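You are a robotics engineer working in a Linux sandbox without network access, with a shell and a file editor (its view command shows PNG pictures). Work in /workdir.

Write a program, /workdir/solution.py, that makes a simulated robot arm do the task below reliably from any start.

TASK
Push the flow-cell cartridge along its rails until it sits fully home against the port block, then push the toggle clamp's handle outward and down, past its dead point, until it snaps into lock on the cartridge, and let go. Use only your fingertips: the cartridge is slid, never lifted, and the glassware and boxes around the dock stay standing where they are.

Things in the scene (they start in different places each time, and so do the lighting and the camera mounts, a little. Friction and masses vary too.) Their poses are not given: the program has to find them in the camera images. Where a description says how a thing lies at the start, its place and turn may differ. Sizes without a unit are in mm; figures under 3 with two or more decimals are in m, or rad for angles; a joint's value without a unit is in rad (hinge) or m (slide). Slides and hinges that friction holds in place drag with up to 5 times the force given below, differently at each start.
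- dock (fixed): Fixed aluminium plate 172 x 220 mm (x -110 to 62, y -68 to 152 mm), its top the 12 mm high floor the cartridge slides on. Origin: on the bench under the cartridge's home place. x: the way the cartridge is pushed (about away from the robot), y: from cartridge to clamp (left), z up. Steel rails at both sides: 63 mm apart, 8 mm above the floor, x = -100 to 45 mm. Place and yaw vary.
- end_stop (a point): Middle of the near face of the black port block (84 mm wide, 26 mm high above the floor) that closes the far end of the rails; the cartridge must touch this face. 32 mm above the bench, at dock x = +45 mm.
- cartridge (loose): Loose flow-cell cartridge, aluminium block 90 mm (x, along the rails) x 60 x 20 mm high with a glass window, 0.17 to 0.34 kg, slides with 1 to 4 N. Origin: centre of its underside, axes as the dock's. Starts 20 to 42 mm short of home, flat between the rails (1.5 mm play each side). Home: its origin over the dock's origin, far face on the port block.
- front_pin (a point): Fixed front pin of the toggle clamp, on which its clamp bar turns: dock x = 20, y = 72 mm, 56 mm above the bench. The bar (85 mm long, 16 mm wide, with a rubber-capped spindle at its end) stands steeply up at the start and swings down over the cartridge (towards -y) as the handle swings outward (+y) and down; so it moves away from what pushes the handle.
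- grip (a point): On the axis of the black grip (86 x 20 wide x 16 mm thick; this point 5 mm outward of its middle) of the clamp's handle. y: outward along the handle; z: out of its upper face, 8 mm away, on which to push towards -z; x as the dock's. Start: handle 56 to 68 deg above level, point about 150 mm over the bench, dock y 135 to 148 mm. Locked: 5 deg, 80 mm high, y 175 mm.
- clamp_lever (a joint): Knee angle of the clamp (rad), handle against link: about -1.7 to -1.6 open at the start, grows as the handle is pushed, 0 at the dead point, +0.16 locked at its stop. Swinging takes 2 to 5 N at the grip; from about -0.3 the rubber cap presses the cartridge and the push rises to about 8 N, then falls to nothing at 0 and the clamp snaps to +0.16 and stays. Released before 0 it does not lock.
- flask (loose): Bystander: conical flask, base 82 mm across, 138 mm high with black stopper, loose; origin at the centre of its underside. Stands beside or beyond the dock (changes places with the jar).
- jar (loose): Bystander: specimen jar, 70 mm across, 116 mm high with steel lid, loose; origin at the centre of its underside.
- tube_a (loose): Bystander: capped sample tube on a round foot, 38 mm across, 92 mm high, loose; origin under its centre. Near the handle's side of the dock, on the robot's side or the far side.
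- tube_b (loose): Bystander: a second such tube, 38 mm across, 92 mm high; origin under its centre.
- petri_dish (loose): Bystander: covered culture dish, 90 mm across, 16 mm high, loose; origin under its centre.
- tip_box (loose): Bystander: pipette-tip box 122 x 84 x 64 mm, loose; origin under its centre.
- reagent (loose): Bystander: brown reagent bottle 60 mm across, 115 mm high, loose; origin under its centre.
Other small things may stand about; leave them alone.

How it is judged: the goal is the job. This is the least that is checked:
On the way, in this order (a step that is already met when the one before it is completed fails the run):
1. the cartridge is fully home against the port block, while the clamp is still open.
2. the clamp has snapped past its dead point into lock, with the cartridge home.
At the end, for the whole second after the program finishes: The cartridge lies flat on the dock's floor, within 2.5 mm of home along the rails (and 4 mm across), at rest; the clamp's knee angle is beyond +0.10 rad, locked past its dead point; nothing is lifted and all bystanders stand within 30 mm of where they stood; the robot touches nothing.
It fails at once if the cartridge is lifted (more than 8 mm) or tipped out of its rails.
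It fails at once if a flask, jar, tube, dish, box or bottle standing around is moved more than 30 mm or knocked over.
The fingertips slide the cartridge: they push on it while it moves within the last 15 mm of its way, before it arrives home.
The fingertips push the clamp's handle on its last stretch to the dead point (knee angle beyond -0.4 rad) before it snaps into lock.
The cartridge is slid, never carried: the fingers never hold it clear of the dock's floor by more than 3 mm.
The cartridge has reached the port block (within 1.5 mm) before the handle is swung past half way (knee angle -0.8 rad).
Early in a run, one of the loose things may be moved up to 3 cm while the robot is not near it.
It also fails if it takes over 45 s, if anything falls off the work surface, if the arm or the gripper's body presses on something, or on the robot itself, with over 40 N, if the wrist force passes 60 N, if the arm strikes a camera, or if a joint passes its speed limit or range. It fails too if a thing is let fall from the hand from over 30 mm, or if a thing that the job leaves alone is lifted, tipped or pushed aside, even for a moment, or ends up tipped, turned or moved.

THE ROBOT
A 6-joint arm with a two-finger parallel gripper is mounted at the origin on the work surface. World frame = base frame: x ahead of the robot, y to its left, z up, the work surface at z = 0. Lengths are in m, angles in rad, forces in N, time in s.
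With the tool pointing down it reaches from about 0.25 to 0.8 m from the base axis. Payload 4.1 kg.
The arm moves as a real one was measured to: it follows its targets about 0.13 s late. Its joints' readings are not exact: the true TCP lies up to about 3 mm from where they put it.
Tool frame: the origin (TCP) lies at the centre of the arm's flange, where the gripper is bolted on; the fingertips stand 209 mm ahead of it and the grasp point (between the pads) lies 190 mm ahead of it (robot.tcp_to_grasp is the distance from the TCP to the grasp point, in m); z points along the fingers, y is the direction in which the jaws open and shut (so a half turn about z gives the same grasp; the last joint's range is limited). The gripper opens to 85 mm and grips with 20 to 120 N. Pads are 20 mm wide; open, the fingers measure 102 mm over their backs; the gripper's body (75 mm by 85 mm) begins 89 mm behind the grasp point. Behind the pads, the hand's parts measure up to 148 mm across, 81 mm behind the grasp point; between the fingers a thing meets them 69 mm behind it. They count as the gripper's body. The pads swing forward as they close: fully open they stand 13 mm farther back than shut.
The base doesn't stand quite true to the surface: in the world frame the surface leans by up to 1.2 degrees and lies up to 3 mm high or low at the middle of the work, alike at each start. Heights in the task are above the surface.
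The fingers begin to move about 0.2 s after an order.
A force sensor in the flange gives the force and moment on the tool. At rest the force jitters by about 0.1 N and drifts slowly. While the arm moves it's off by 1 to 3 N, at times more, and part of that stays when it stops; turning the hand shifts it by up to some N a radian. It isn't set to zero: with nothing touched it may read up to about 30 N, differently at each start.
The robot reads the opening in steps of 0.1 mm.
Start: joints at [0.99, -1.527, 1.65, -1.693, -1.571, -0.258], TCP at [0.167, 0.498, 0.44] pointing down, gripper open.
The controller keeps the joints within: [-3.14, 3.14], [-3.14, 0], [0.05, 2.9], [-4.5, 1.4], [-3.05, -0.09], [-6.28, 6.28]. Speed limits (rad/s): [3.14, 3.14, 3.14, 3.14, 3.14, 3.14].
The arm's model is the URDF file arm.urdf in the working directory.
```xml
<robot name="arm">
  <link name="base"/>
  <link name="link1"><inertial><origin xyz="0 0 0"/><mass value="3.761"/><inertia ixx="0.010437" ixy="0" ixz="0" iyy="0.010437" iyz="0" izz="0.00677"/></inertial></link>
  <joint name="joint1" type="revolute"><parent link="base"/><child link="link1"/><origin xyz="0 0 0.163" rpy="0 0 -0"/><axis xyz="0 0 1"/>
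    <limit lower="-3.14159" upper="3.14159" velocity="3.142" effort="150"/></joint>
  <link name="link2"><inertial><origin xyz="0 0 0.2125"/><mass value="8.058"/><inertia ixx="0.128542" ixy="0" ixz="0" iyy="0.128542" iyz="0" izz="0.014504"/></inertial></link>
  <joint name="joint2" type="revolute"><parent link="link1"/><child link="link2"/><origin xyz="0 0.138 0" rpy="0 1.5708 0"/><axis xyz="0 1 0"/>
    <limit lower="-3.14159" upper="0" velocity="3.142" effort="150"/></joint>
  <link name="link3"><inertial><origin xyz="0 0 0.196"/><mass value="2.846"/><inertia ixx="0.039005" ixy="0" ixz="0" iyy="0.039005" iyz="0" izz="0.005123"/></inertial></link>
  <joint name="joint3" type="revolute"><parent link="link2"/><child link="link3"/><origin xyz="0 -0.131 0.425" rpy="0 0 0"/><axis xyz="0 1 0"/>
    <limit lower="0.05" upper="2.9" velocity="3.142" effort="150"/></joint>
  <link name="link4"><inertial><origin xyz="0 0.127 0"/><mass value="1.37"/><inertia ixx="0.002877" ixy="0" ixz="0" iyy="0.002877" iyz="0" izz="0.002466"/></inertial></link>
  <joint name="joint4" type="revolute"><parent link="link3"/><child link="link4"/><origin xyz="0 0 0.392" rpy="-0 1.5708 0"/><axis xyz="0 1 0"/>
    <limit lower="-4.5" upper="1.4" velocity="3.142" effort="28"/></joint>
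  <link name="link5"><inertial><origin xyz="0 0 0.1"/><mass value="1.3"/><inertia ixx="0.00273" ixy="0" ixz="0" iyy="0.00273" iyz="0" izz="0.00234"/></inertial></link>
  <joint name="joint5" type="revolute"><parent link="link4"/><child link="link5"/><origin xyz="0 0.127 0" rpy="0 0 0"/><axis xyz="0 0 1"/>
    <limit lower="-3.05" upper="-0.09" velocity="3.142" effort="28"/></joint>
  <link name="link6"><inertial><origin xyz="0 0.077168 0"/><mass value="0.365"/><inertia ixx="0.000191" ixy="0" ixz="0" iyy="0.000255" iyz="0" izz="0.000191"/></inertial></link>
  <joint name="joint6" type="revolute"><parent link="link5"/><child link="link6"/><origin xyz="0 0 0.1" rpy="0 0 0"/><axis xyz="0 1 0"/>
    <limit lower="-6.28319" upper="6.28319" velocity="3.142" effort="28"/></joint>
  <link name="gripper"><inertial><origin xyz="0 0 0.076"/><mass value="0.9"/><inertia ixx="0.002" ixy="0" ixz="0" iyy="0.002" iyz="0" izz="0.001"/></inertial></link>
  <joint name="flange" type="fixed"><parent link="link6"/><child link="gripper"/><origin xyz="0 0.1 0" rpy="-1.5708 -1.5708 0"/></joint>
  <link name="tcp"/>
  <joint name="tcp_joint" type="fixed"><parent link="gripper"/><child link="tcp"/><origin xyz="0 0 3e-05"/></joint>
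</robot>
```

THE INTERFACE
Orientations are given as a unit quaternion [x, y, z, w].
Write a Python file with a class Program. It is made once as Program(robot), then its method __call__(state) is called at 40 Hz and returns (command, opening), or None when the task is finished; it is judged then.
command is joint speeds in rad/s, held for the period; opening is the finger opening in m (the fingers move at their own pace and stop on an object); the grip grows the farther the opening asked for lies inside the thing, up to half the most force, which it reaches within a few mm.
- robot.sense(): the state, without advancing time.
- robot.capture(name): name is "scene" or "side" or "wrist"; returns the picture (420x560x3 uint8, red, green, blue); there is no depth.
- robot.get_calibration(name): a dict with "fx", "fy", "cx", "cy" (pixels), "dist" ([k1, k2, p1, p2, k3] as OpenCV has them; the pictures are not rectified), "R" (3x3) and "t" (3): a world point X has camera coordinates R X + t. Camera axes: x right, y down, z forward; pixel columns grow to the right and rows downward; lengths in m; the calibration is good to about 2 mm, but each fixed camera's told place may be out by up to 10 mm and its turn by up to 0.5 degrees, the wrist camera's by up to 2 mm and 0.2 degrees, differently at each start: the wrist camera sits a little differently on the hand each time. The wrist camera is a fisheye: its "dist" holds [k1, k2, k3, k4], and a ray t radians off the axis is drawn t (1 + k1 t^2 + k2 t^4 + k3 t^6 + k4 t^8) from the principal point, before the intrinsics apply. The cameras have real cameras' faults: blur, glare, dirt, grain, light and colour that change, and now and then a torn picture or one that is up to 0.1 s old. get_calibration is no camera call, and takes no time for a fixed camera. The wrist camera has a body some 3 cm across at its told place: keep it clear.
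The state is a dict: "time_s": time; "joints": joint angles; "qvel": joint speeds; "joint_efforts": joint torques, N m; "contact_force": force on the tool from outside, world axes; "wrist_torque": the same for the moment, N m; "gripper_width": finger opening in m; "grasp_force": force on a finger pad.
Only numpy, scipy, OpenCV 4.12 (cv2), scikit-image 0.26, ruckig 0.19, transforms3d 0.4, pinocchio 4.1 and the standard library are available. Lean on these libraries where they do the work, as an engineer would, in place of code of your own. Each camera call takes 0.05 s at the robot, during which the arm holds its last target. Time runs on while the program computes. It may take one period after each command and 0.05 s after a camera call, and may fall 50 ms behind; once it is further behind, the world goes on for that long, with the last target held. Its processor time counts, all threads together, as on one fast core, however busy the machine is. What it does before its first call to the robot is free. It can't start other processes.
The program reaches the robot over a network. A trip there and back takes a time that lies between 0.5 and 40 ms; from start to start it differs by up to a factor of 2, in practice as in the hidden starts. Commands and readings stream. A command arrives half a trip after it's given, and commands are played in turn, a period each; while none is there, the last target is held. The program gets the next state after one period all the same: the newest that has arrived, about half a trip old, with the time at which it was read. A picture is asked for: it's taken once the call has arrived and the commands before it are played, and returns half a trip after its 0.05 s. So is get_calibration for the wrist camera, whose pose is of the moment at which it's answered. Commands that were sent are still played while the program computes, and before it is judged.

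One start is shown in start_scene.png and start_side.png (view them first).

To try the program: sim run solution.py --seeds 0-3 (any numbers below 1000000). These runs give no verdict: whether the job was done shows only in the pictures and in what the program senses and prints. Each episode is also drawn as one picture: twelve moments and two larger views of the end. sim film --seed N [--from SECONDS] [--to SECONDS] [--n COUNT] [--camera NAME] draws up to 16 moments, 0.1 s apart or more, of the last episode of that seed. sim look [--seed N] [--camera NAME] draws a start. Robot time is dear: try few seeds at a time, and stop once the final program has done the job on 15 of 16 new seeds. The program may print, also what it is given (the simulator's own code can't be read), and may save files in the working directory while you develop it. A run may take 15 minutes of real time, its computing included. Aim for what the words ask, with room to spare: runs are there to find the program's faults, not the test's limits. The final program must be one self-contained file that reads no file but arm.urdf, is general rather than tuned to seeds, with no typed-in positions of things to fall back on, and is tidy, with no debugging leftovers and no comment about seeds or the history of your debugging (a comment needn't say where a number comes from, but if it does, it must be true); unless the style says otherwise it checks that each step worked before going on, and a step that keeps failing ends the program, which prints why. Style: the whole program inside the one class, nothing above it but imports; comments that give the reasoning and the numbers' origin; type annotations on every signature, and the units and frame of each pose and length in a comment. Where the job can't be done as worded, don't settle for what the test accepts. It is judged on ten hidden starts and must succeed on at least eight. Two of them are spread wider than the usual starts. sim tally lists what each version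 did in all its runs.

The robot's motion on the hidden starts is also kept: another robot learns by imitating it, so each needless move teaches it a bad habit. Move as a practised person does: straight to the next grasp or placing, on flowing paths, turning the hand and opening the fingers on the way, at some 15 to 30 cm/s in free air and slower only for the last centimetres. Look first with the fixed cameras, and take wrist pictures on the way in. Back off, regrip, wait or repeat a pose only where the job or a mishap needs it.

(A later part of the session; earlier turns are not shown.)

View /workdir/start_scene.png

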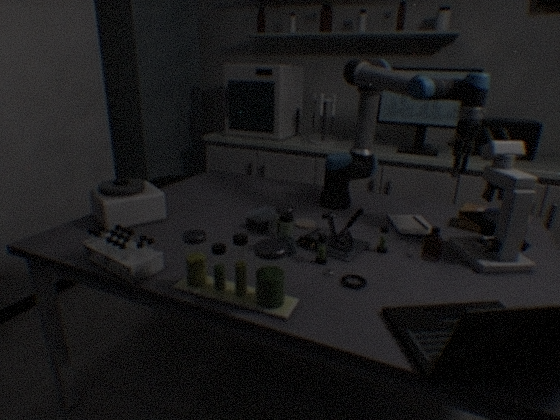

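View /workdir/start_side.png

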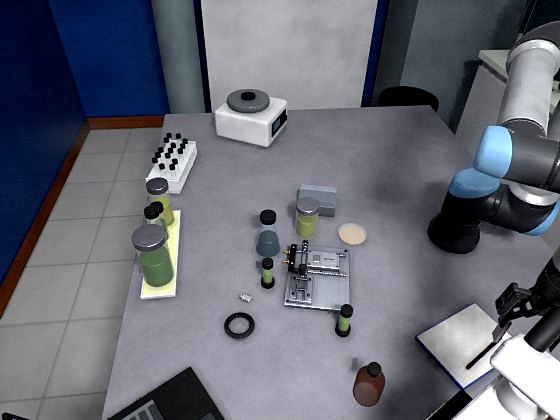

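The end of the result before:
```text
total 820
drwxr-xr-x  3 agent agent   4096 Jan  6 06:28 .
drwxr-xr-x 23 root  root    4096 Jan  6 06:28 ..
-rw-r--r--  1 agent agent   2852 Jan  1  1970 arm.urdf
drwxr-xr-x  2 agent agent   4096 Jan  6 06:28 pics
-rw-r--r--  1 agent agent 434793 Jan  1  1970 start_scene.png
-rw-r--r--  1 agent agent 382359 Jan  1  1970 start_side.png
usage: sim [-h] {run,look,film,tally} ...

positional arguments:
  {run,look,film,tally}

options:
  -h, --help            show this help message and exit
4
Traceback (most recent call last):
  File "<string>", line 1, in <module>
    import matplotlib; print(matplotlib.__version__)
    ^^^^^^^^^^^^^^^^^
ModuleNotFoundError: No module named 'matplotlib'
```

```bash
cd /workdir; ls pics; for c in run look film tally; do sim $c --help; done; python3 -V; pip list 2>/dev/null
```

```bash
cd /workdir; python3 -c "
import cv2
a=cv2.imread('start_side.png')[210:350,240:380]
b=cv2.imread('start_scene.png')[170:310,270:410]
b=cv2.convertScaleAbs(b,alpha=2.5)
cv2.imwrite('/tmp/z.png',cv2.resize(cv2.hconcat([a,b]),None,fx=6,fy=6,interpolation=cv2.INTER_CUBIC))"
```

View /tmp/z.png

```text
usage: sim run [-h] [--seeds SEEDS] [--film] program

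positional arguments:
  program

options:
  -h, --help     show this help message and exit
  --seeds SEEDS
  --film
usage: sim look [-h] [--seed SEED] [--camera CAMERA]

options:
  -h, --help       show this help message and exit
  --seed SEED
  --camera CAMERA
usage: sim film [-h] [--seed SEED] [--from START] [--to STOP] [--n N]
                [--camera CAMERA]

options:
  -h, --help       show this help message and exit
  --seed SEED
  --from START
  --to STOP
  --n N
  --camera CAMERA
usage: sim tally [-h] [program]

positional arguments:
  program

options:
  -h, --help  show this help message and exit
Python 3.13.15
```

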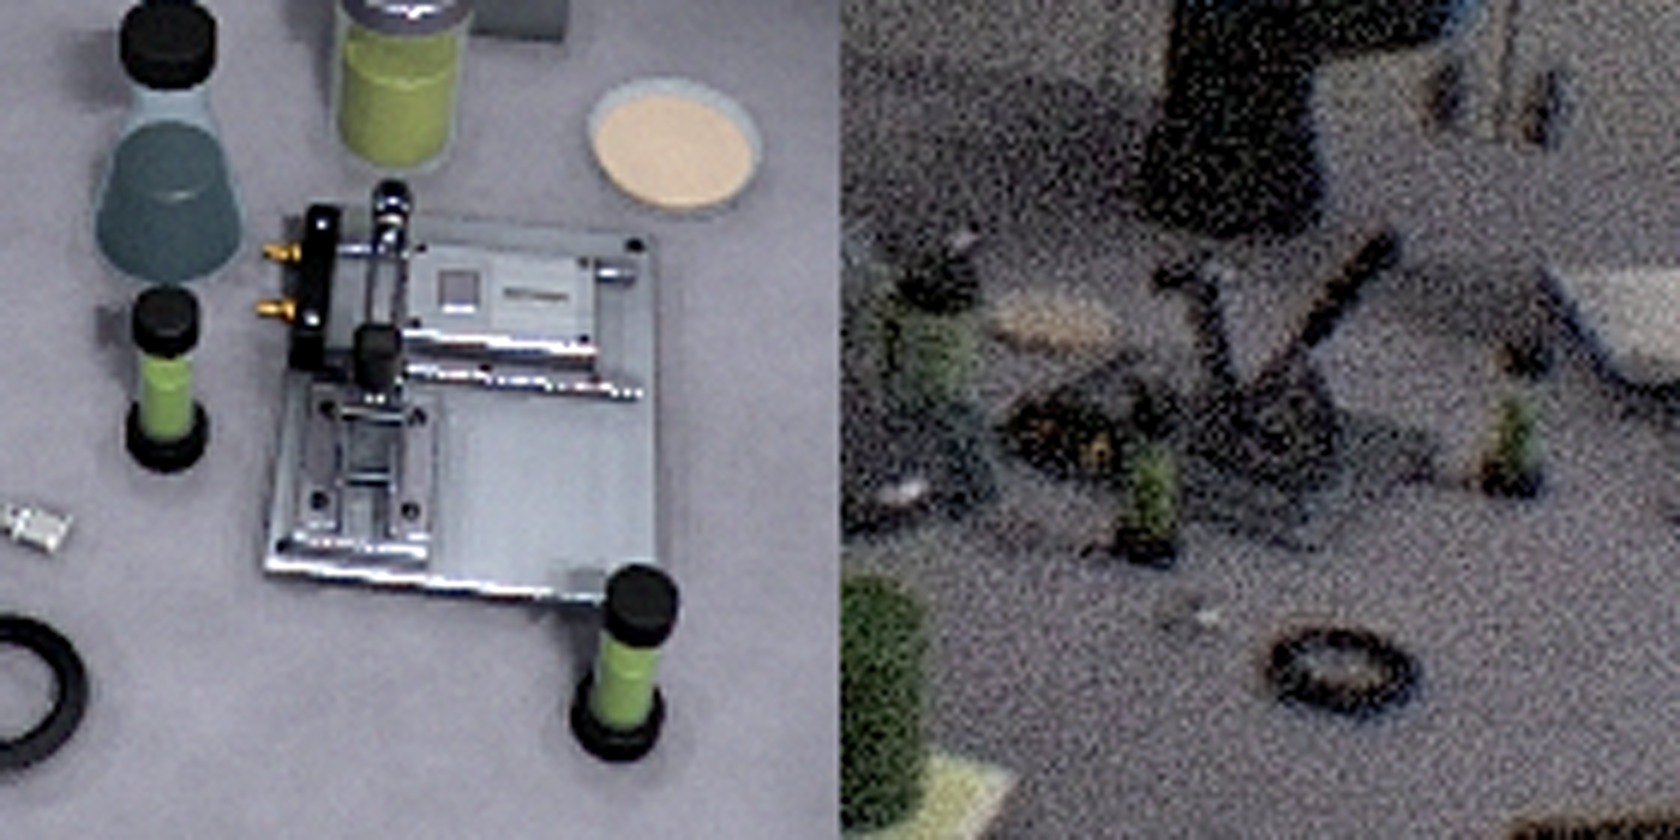

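```bash
cd /workdir; time sim look --seed 1; sim look --seed 1 --camera wrist;  sim look --seed 1 --camera side; ls -la pics
```

```text
picture: /workdir/pics/look_1.png
picture: /workdir/pics/look_2.png
picture: /workdir/pics/look_3.png
total 1208
drwxr-xr-x 2 agent agent   4096 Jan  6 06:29 .
drwxr-xr-x 3 agent agent   4096 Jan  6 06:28 ..
-rw-r--r-- 1 agent agent 417996 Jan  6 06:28 look_1.png
-rw-r--r-- 1 agent agent 453975 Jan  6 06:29 look_2.png
-rw-r--r-- 1 agent agent 349326 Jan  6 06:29 look_3.png

real	0m8.435s
user	0m0.033s
sys	0m0.008s
```

```bash
cd /workdir; mkdir -p looks; cp pics/look_1.png looks/scene_1.png; cp pics/look_2.png looks/wrist_1.png; cp pics/look_3.png looks/side_1.png
for s in 0 2 3 4 5 6 7 8 9 10 11; do for c in side scene; do f=$(sim look --seed $s --camera $c | awk '{print $2}'); cp $f looks/${c}_$s.png; done; done
python3 -c "
import cv2,numpy as np
for c in ['side','scene']:
    im=[cv2.imread(f'looks/{c}_{s}.png') for s in range(12)]
    print(im[0].shape)
    cv2.imwrite(f'/tmp/{c}.png',np.vstack([np.hstack(im[i*4:i*4+4]) for i in range(3)]))
"
```

View /tmp/side.png

View /tmp/scene.png

View /workdir/looks/wrist_1.png

```text
(420, 560, 3)
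(420, 560, 3)
```

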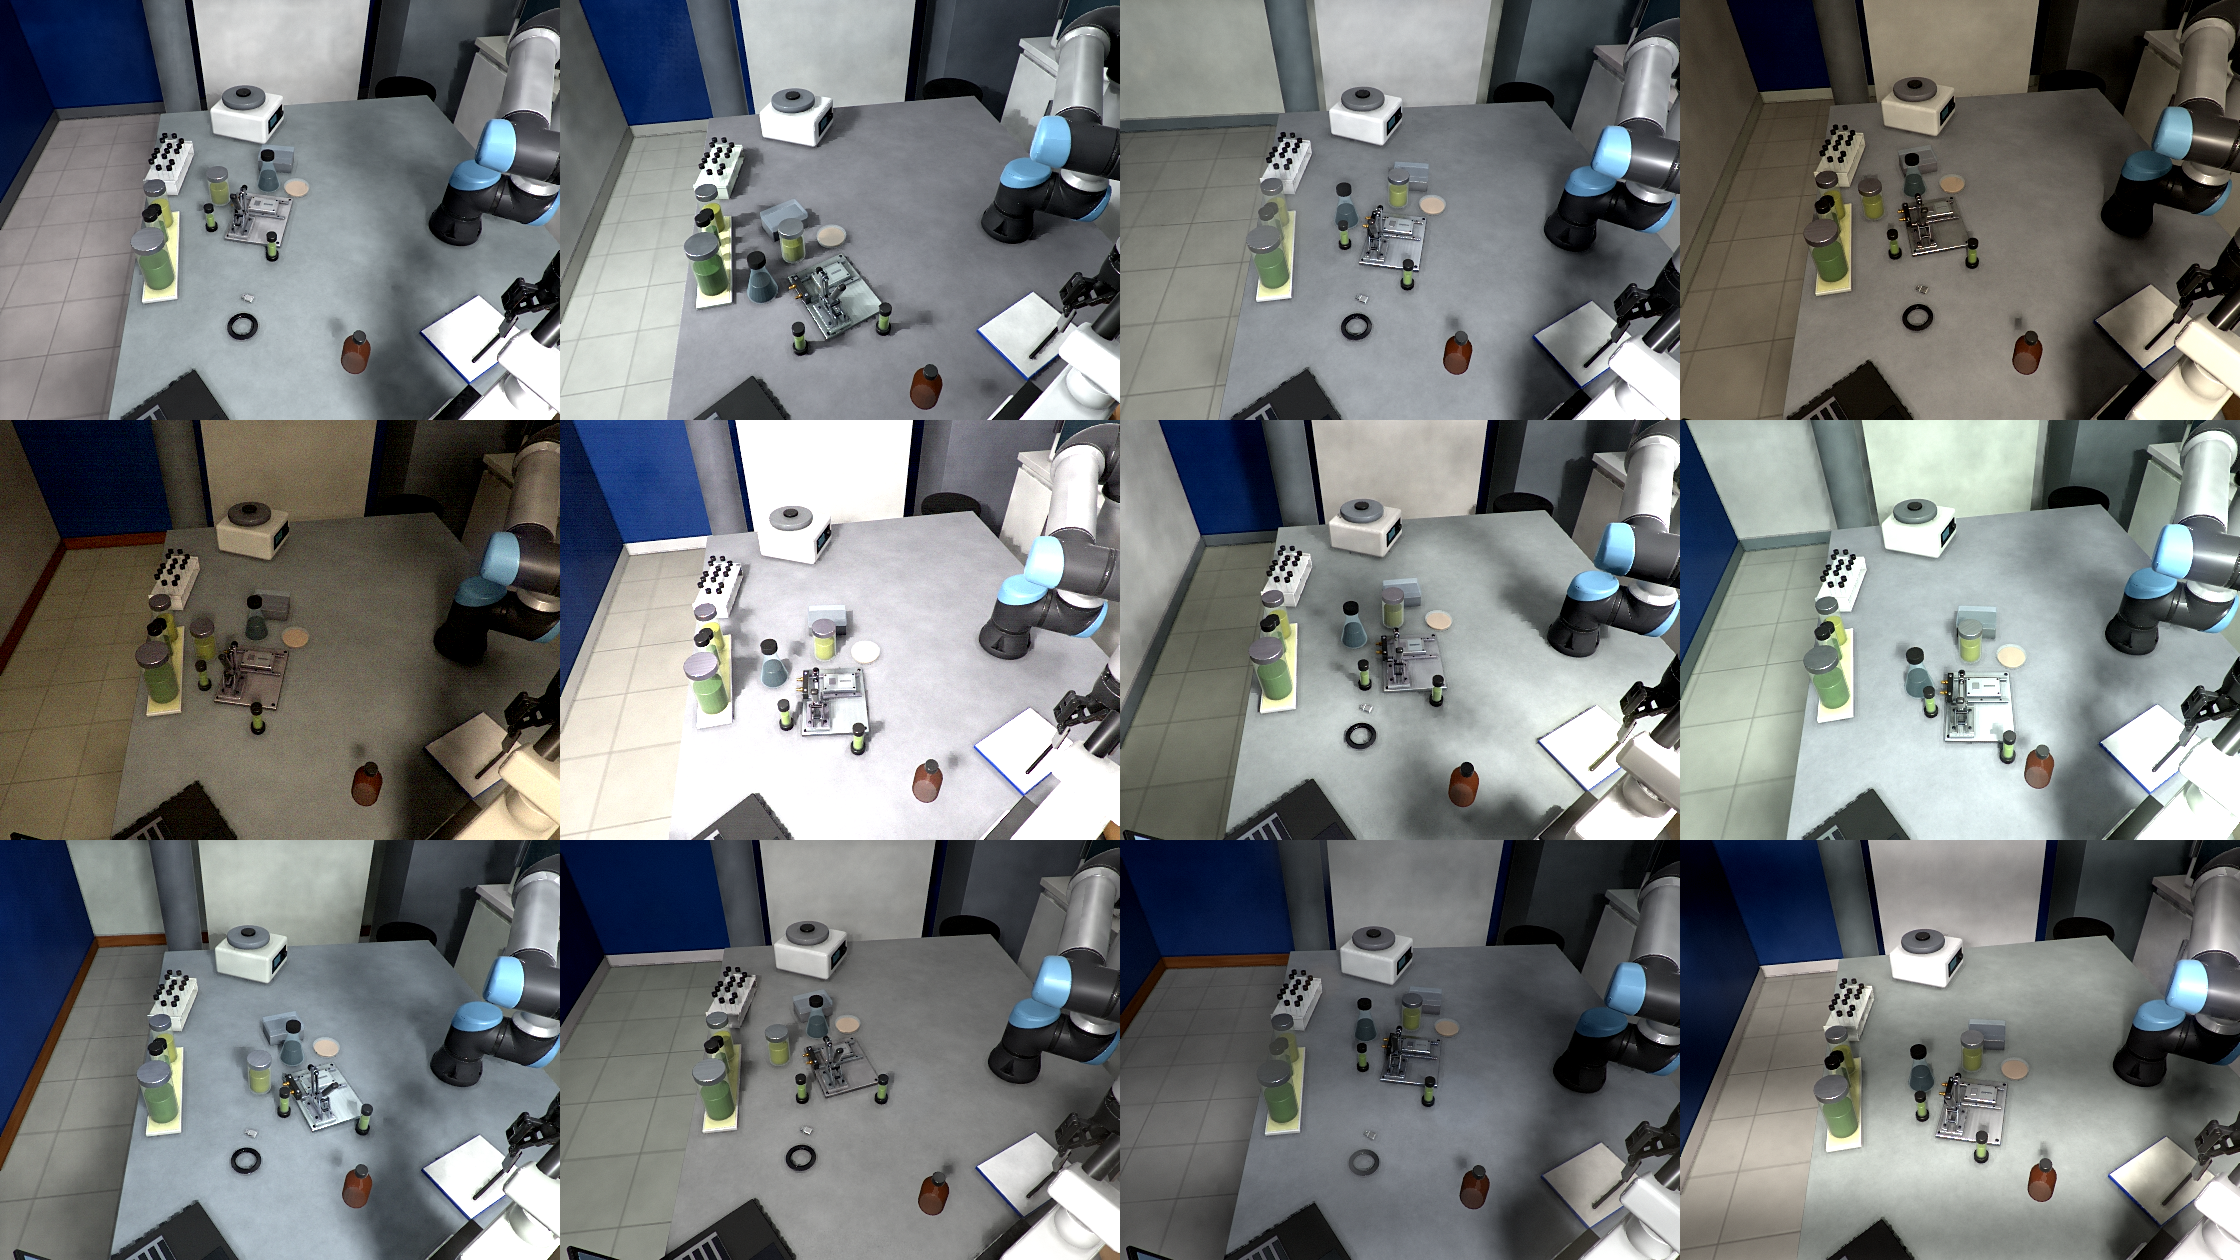

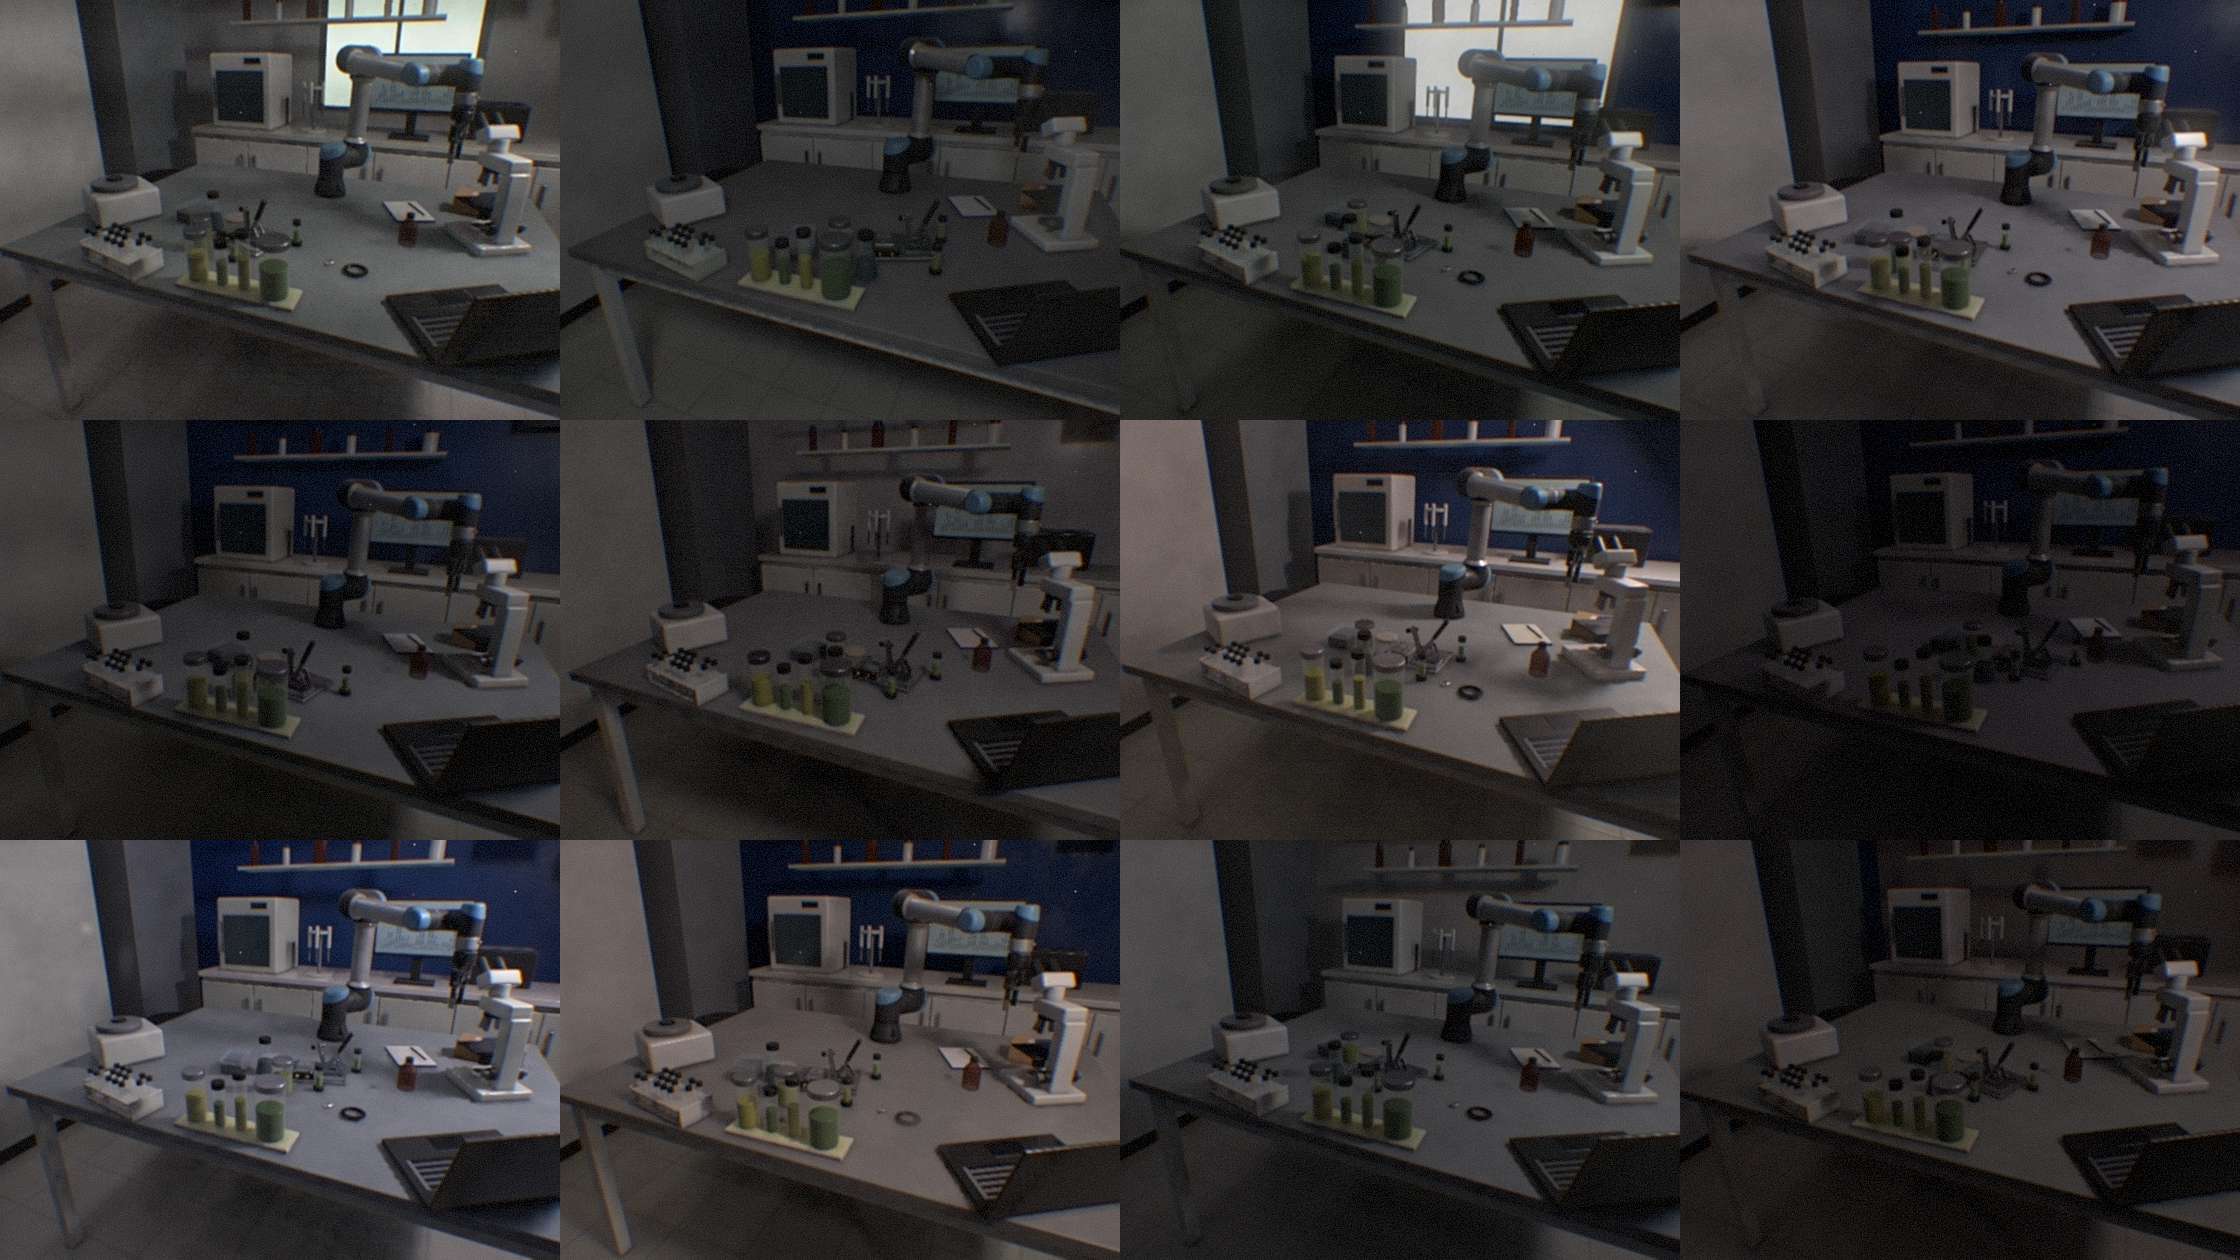

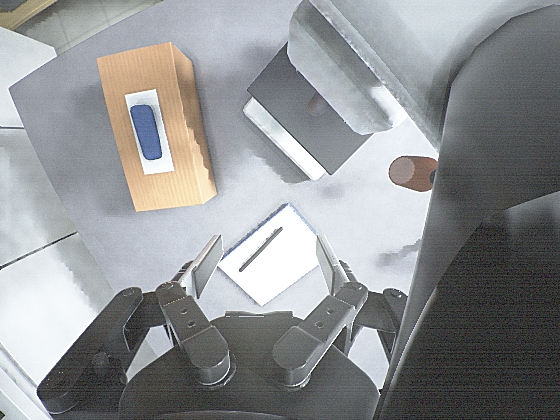

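```bash
cd /workdir; mkdir -p data; cat > probe0.py <<'E'
import numpy as np, pickle, time, os
class Program:
    def __init__(s, robot):
        s.r=robot; s.n=0; s.d={}
    def __call__(s, st):
        if s.n==0:
            print(st, s.r.tcp_to_grasp, [a for a in dir(s.r) if not a.startswith('_')])
            for c in ['scene','side','wrist']:
                s.d[c]=(s.r.capture(c), s.r.get_calibration(c)); print(c, s.d[c][1], s.r.sense()['time_s'])
            s.d['st']=st
            pickle.dump(s.d, open('data/p0.pkl','wb'))
        s.n+=1
        if s.n>3: return None
        return np.zeros(6), 0.085
E
time sim run probe0.py --seeds 1; ls data pics
```

```text
seed 1: ran (1.6 s)
  peaks (forces smoothed over 0.04 s; joint_speed as a share of its limit): {'wrist_N': 0.02, 'joint_speed': 0.0}
  printed:
    {'time_s': 0.0, 'joints': array([ 0.989904, -1.527096,  1.649604, -1.6932  , -1.5708  , -0.258096]), 'qvel': array([-1.61168686e-04, -4.85411632e-07, -1.37373412e-03,  6.87615381e-04,
           -3.29095034e-04,  9.94660995e-04]), 'joint_efforts': array([ 4.73285134e-02, -2.51183048e+01, -2.29011556e+01, -2.52504915e+00,
            1.16945950e-02,  2.78773949e-02]), 'contact_force': array([  2.06773604, -13.34672433,  -6.03281385]), 'wrist_torque': array([-0.13768586,  0.05562615, -0.14982843]), 'grasp_force': 0.0, 'gripper_width': 0.08542799999999999} 0.1897 ['MotionError', 'capture', 'get_calibration', 'sense', 'tcp_to_grasp']
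    scene {'fx': 376.075, 'fy': 375.90000000000003, 'cx': 280.375, 'cy': 209.85, 'dist': array([-0.028 ,  0.0185,  0.    ,  0.    ,  0.    ]), 'R': array([[-0.38958106,  0.92095982, -0.00772099],
           [ 0.36003138,  0.14457221, -0.92167037],
           [-0.84770514, -0.36184512, -0.38789703]]), 't': array([ 0.25697555, -0.11407737,  1.76273789])} 0.0583
    side {'fx': 405.63250000000005, 'fy': 405.63250000000005, 'cx': 279.5, 'cy': 209.5, 'dist': array([-0.,  0.,  0.,  0.,  0.]), 'R': array([[-0.98502507,  0.17240814,  0.0010236 ],
           [ 0.11447164,  0.65843106, -0.74388492],
           [-0.12892578, -0.73262812, -0.66830695]]), 't': array([0.51680983, 0.05216706, 1.26442223])} 0.125
    wrist {'fx': 207.41875000000002, 'fy': 207.9, 'cx': 279.5, 'cy': 209.5, 'dist': array([0.3497, 0.0012, 0.    , 0.    ]), 'R': array([[ 9.48699265e-01, -3.16179325e-01,  5.82947671e-04],
           [-3.04895437e-01, -9.14350562e-01,  2.66461672e-01],
           [-8.37166531e-02, -2.52969731e-01, -9.63845339e-01]]), 't': array([-0.00970213,  0.47122775,  0.56626893])} 0.2083
seed 1 drawn, picture: /workdir/pics/film_1_1.png
1 run
data:
p0.pkl

pics:
film_1_1.png
look_1.png
look_10.png
look_11.png
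look_12.png
look_13.png
look_14.png
look_15.png
look_16.png
look_17.png
look_18.png
look_19.png
look_2.png
look_20.png
look_21.png
look_22.png
look_23.png
look_24.png
look_25.png
look_3.png
look_4.png
look_5.png
look_6.png
look_7.png
look_8.png
look_9.png

real	0m13.836s
user	0m0.035s
sys	0m0.013s
```

View /workdir/pics/film_1_1.png

```bash
cd /workdir; cat > k.py <<'E'
import numpy as np, pickle, pinocchio as pin, cv2
np.set_printoptions(precision=4,suppress=True,linewidth=150)
m=pin.buildModelFromUrdf('arm.urdf'); dd=m.createData(); fid=m.getFrameId('tcp')
def fk(q):
    pin.framesForwardKinematics(m,dd,np.array(q)); return dd.oMf[fid].homogeneous.copy()
def backproj(c,uv,z):
    K=np.array([[c['fx'],0,c['cx']],[0,c['fy'],c['cy']],[0,0,1]])
    p=np.array(uv,float).reshape(-1,1,2)
    n=(cv2.fisheye.undistortPoints(p,K,c['dist']) if len(c['dist'])==4 else cv2.undistortPoints(p,K,c['dist'])).reshape(-1,2)
    d=np.c_[n,np.ones(len(n))]@c['R']; o=-c['R'].T@c['t']
    return o+d*((z-o[2])/d[:,2])[:,None]
E
python3 -c "
from k import *
d=pickle.load(open('data/p0.pkl','rb'))
T=fk(d['st']['joints']);print(T)
for n in ['scene','side','wrist']:
    c=d[n][1];print(n,-c['R'].T@c['t'])
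C=np.eye(4);C[:3,:3]=c['R'].T;C[:3,3]=-c['R'].T@c['t']
print(np.linalg.inv(T)@C)
print(backproj(d['side'][1],[[228,280],[282,255],[325,305],[270,338],[366,400],[520,380]],0.012))
"
```

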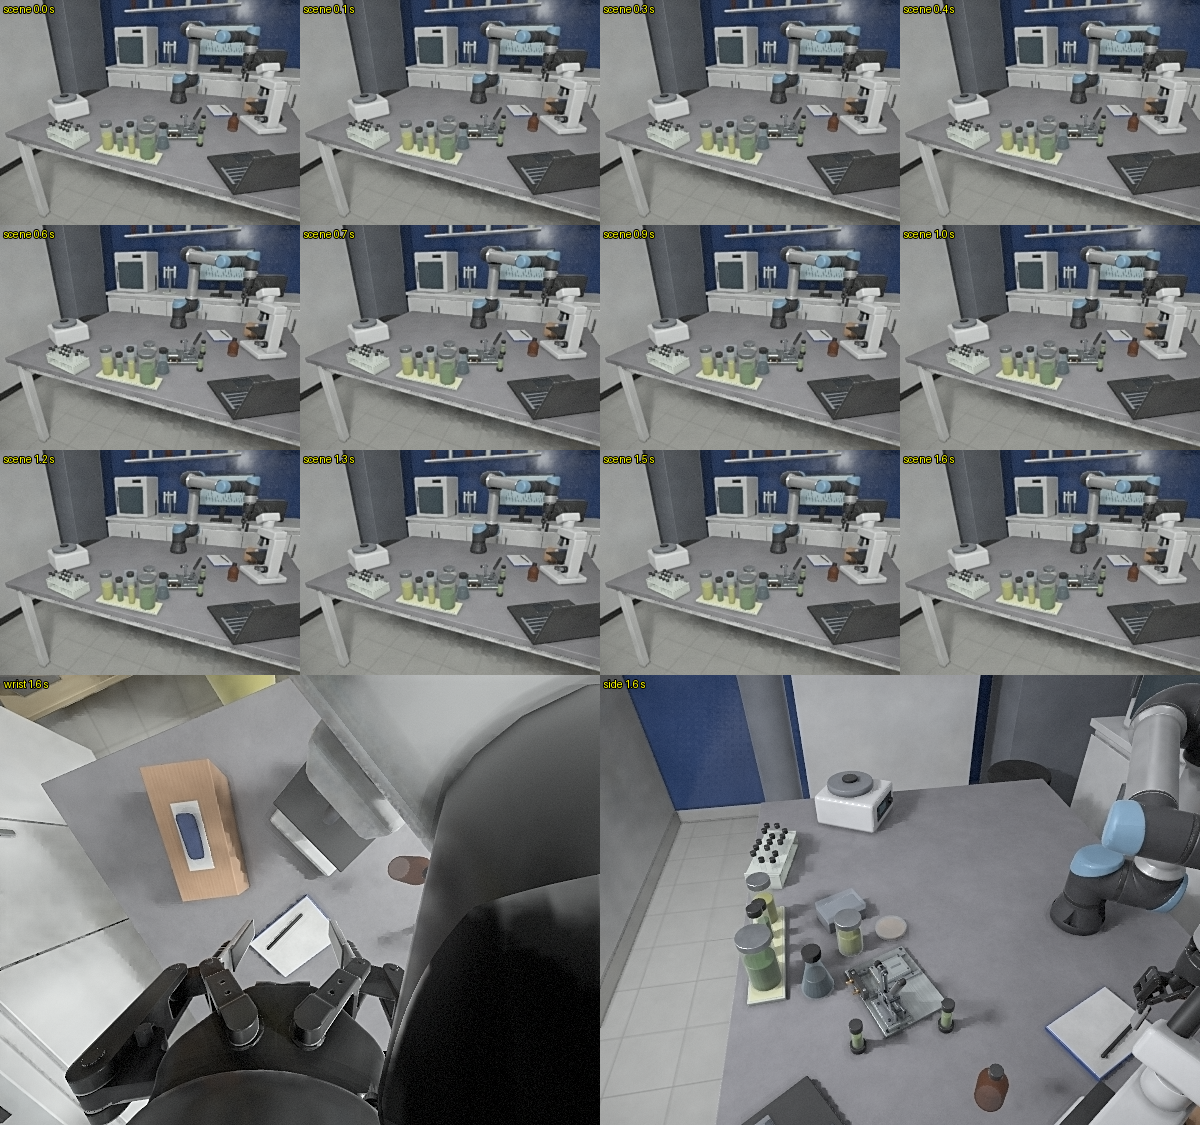

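```text
[[ 0.3172  0.9484 -0.0001  0.1665]
 [ 0.9484 -0.3172 -0.0001  0.4979]
 [-0.0001 -0.     -1.      0.4396]
 [ 0.      0.      0.      1.    ]]
scene [1.6355 0.4177 0.5806]
side [0.6661 0.8029 0.8833]
wrist [0.2003 0.571  0.4202]
[[ 0.0011 -0.9639 -0.2664  0.0801]
 [ 1.      0.0009  0.0009  0.0088]
 [-0.0006 -0.2664  0.9639  0.0194]
 [ 0.      0.      0.      1.    ]]
[[0.6836 0.1038 0.012 ]
 [0.5245 0.0406 0.012 ]
 [0.4466 0.2261 0.012 ]
 [0.599  0.2939 0.012 ]
 [0.4219 0.4718 0.012 ]
 [0.0753 0.4886 0.012 ]]
```

```bash
cd /workdir; python3 -c "
from k import *
d=pickle.load(open('data/p0.pkl','rb'))
b=cv2.convertScaleAbs(cv2.GaussianBlur(d['scene'][0],(0,0),0.7),alpha=3)[60:300,380:560,::-1]
s=d['side'][0][180:420,380:560,::-1]
cv2.imwrite('/tmp/z.png',cv2.resize(np.hstack([b,s]),None,fx=4,fy=4,interpolation=cv2.INTER_CUBIC))
print(backproj(d['scene'][1],[[490,250],[530,243],[452,228]],0.02))
for z in [.25,.3,.35,.4]: print(backproj(d['scene'][1],[[505,120]],z),backproj(d['side'][1],[[530,370]],z))
"
```

View /tmp/z.png

```text
[[0.463  0.6125 0.02  ]
 [0.3651 0.7337 0.02  ]
 [0.3387 0.5046 0.02  ]]
[[-0.6336  0.7245  0.25  ]] [[0.2106 0.5622 0.25  ]]
[[-0.2904  0.6781  0.3   ]] [[0.2466 0.5812 0.3   ]]
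[[0.0528 0.6317 0.35  ]] [[0.2825 0.6002 0.35  ]]
[[0.3959 0.5853 0.4   ]] [[0.3185 0.6192 0.4   ]]
```

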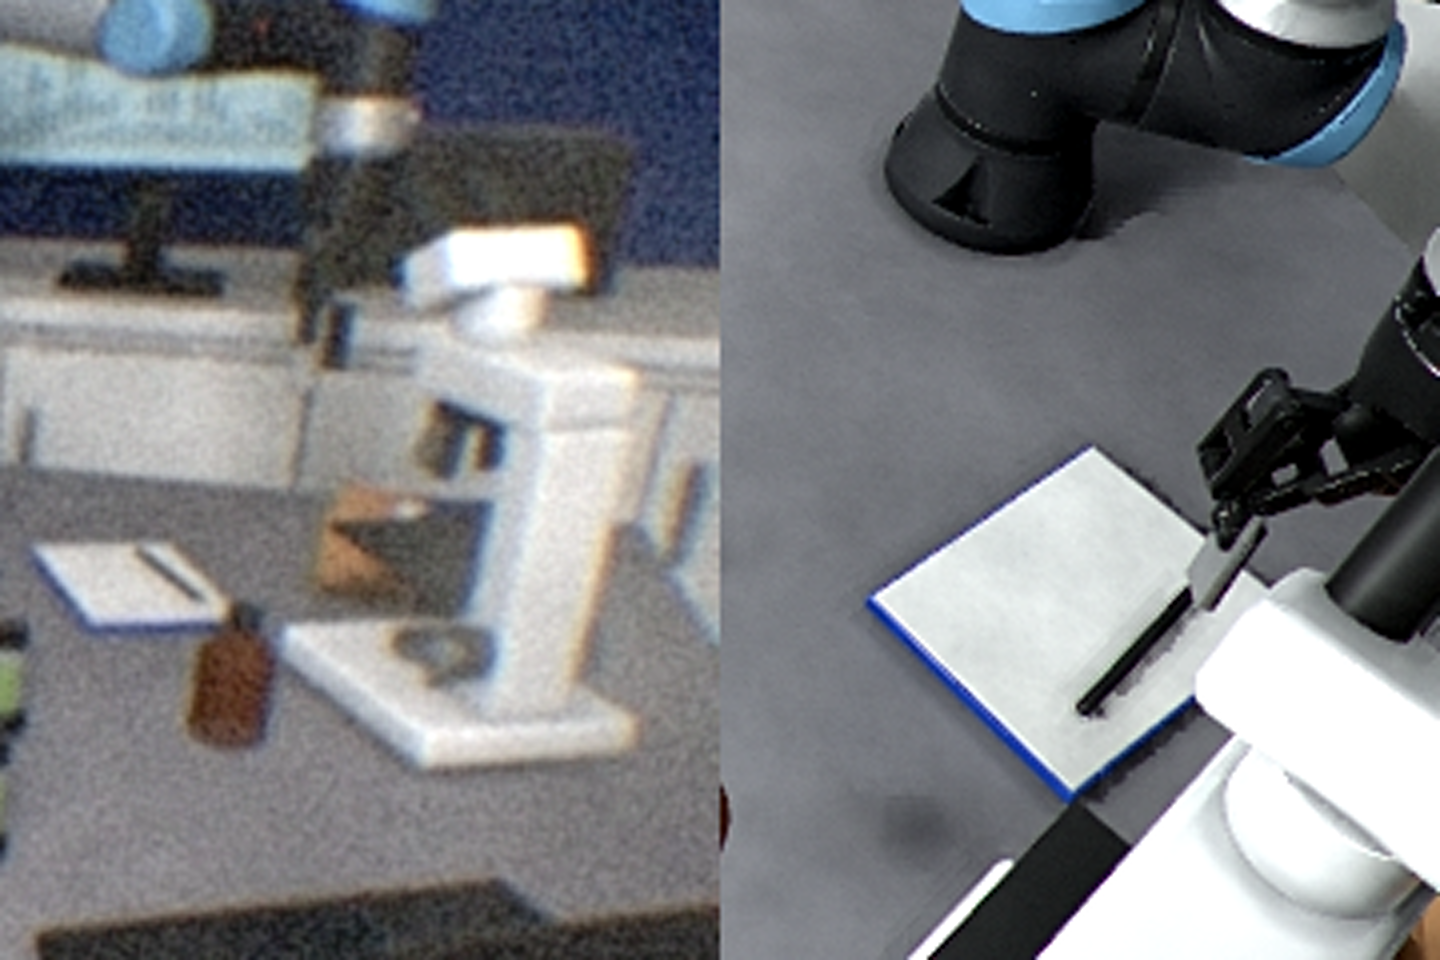

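```bash
cd /workdir; cat > probe1.py <<'E'
import numpy as np, pickle, pinocchio as pin
from scipy.spatial.transform import Rotation as Rot, Slerp
class Program:
    def __init__(s, robot):
        s.r=robot; s.m=pin.buildModelFromUrdf('arm.urdf'); s.d=s.m.createData(); s.f=s.m.getFrameId('tcp')
        s.g=s.run(); s.pics=[]; s.log=[]; s.op=0.0; s.q=None
    def fk(s,q):
        pin.framesForwardKinematics(s.m,s.d,q); return s.d.oMf[s.f].homogeneous.copy()
    def step(s,p,R):
        q=s.q.copy()
        for _ in range(4):
            T=s.fk(q); e=np.r_[p-T[:3,3],pin.log3(R@T[:3,:3].T)]
            q=q+np.linalg.solve(pin.computeFrameJacobian(s.m,s.d,q,s.f,pin.LOCAL_WORLD_ALIGNED),e)
        v=(q-s.q)*40; s.q=q; return v
    def move(s,p,R,T,every=0):
        A=s.fk(s.q); sl=Slerp([0,1],Rot.from_matrix([A[:3,:3],R])); n=int(T*40)
        for i in range(1,n+1):
            u=i/n; u=u*u*(3-2*u)
            yield s.step(A[:3,3]+u*(np.array(p)-A[:3,3]),sl(u).as_matrix())
            if every and i%every==0: s.snap('mv')
    def snap(s,tag,cam='wrist'):
        a=s.r.sense(); im=s.r.capture(cam); b=s.r.sense(); c=s.r.get_calibration(cam); e=s.r.sense()
        s.pics.append(dict(tag=tag,cam=cam,im=im,cal=c,a=a,b=b,e=e))
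    def wait(s,T):
        for i in range(int(T*40)): yield np.zeros(6)
    def run(s):
        s.snap('start','side'); s.snap('start','scene'); s.snap('start')
        R0=s.fk(s.q)[:3,:3]
        yield from s.move([0.15,0.38,0.46],R0,1.0); yield from s.wait(.3); s.snap('mic'); s.snap('mic','side'); s.snap('mic','scene')
        D=Rot.from_euler('z',23.5,degrees=True).as_matrix(); o=np.array([.598,.147,0]); down=np.diag([1.,-1,-1])
        def pose(tip,yaw=0,tilt=0):
            R=D@Rot.from_euler('z',yaw,degrees=True).as_matrix()@Rot.from_euler('y',-tilt,degrees=True).as_matrix()@down
            return o+D@np.array(tip)-0.209*R[:,2],R
        for i,(tip,yaw,tilt,T) in enumerate([((-.1,.05,.22),0,0,2.2),((-.105,0,.14),0,0,.9),((-.105,0,.07),0,0,.8),((-.105,0.03,.19),0,0,.9),((-.06,.09,.19),0,45,1.5),((.02,.10,.20),0,0,1.5),((-.05,.03,.19),80,0,1.5)]):
            yield from s.move(*pose(tip,yaw,tilt),T,every=20 if i==0 else 0); yield from s.wait(.45); s.snap(f'v{i}'); s.snap(f'v{i}')
        pickle.dump((s.pics,s.log),open('data/p1.pkl','wb'))
    def __call__(s,st):
        if s.q is None: s.q=st['joints'].copy()
        s.log.append((st,s.q.copy()))
        v=next(s.g,None)
        return None if v is None else (v,s.op)
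E
time sim run probe1.py --seeds 1
python3 -c "
from k import *
P,L=pickle.load(open('data/p1.pkl','rb'))
for i,p in enumerate(P):
    if p['cam']!='wrist': continue
    c=p['cal'];C=np.eye(4);C[:3,:3]=c['R'].T;C[:3,3]=-c['R'].T@c['t']
    X=np.linalg.inv(fk(p['e']['joints']))@C
    print(i,p['tag'],p['a']['time_s'],p['b']['time_s'],p['e']['time_s'],X[:3,3],pin.log3(X[:3,:3]),p['e']['contact_force'],p['e']['gripper_width'])
ims=[p['im'][:,:,::-1] for p in P]
sel=[3,4,5,7,9,10,12,14,16,18,20,22]
cv2.imwrite('/tmp/z.png',np.vstack([np.hstack([ims[j] for j in sel[i*4:i*4+4]]) for i in range(3)]))
"
```

View /tmp/z.png

```text
seed 1: ran (17.15 s, 0.2 s of it while the program computed)
  peaks (forces smoothed over 0.04 s; joint_speed as a share of its limit): {'wrist_N': 2.03, 'joint_speed': 0.48}
seed 1 drawn, picture: /workdir/pics/film_2_1.png
1 run
2 start 0.125 0.1917 0.2083 [0.0801 0.0088 0.0194] [-0.2122 -0.211   1.5594] [  1.8798 -13.3098  -6.0973] 0.08542799999999999
3 mic 1.5083 1.575 1.5917 [0.0801 0.0088 0.0194] [-0.2122 -0.211   1.5594] [  2.1032 -12.782   -5.5591] 0.0
6 mv 2.225 2.2917 2.3083 [0.0801 0.0088 0.0194] [-0.2122 -0.211   1.5594] [  3.2864 -13.9526  -5.5866] 0.0
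7 mv 2.8083 2.875 2.8917 [0.0801 0.0088 0.0194] [-0.2122 -0.211   1.5594] [  1.3367 -14.9061  -5.8221] 0.0
8 mv 3.3917 3.45 3.4667 [0.0801 0.0088 0.0194] [-0.2122 -0.211   1.5594] [ -0.1847 -15.5168  -6.0252] 0.0
9 mv 3.9667 4.0333 4.05 [0.0801 0.0088 0.0194] [-0.2122 -0.211   1.5594] [ -2.7061 -14.5161  -6.0441] 0.0
10 v0 4.7 4.7667 4.7833 [0.0801 0.0088 0.0194] [-0.2122 -0.211   1.5594] [ -4.008  -14.2507  -6.5762] 0.0
11 v0 4.7833 4.85 4.8667 [0.0801 0.0088 0.0194] [-0.2122 -0.211   1.5594] [ -3.8026 -14.6392  -6.3988] 0.0
12 v1 6.2167 6.275 6.2917 [0.0801 0.0088 0.0194] [-0.2122 -0.211   1.5594] [ -4.0839 -13.9516  -5.7755] 0.0
13 v1 6.2917 6.3583 6.375 [0.0801 0.0088 0.0194] [-0.2122 -0.211   1.5594] [ -4.3099 -13.957   -5.6031] 0.0
14 v2 7.625 7.6917 7.7083 [0.0801 0.0088 0.0194] [-0.2122 -0.211   1.5594] [ -3.8317 -14.3616  -5.5103] 0.0
15 v2 7.7083 7.775 7.7917 [0.0801 0.0088 0.0194] [-0.2122 -0.211   1.5594] [ -4.0838 -14.7661  -5.6611] 0.0
16 v3 9.1417 9.2083 9.2167 [0.0801 0.0088 0.0194] [-0.2122 -0.211   1.5594] [ -3.6033 -14.6455  -6.2535] 0.0
17 v3 9.2167 9.2833 9.3 [0.0801 0.0088 0.0194] [-0.2122 -0.211   1.5594] [ -3.6269 -14.6515  -6.1004] 0.0
18 v4 11.25 11.3167 11.3333 [0.0801 0.0088 0.0194] [-0.2122 -0.211   1.5594] [ -6.0482 -15.7588 -11.0123] 0.0
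19 v4 11.3333 11.4 11.4167 [0.0801 0.0088 0.0194] [-0.2122 -0.211   1.5594] [ -6.0945 -15.8155 -11.011 ] 0.0
20 v5 13.3667 13.4333 13.4417 [0.0801 0.0088 0.0194] [-0.2122 -0.211   1.5594] [ -4.0204 -14.8373  -6.171 ] 0.0
21 v5 13.4417 13.5083 13.525 [0.0801 0.0088 0.0194] [-0.2122 -0.211   1.5594] [ -3.8255 -14.5705  -6.2573] 0.0
22 v6 15.475 15.5417 15.5583 [0.0801 0.0088 0.0194] [-0.2122 -0.211   1.5594] [ 4.8048 -9.7843 -6.2285] 0.0
23 v6 15.5583 15.625 15.6417 [0.0801 0.0088 0.0194] [-0.2122 -0.211   1.5594] [ 4.7907 -9.5416 -6.2658] 0.0

real	0m33.109s
user	0m0.030s
sys	0m0.015s
```

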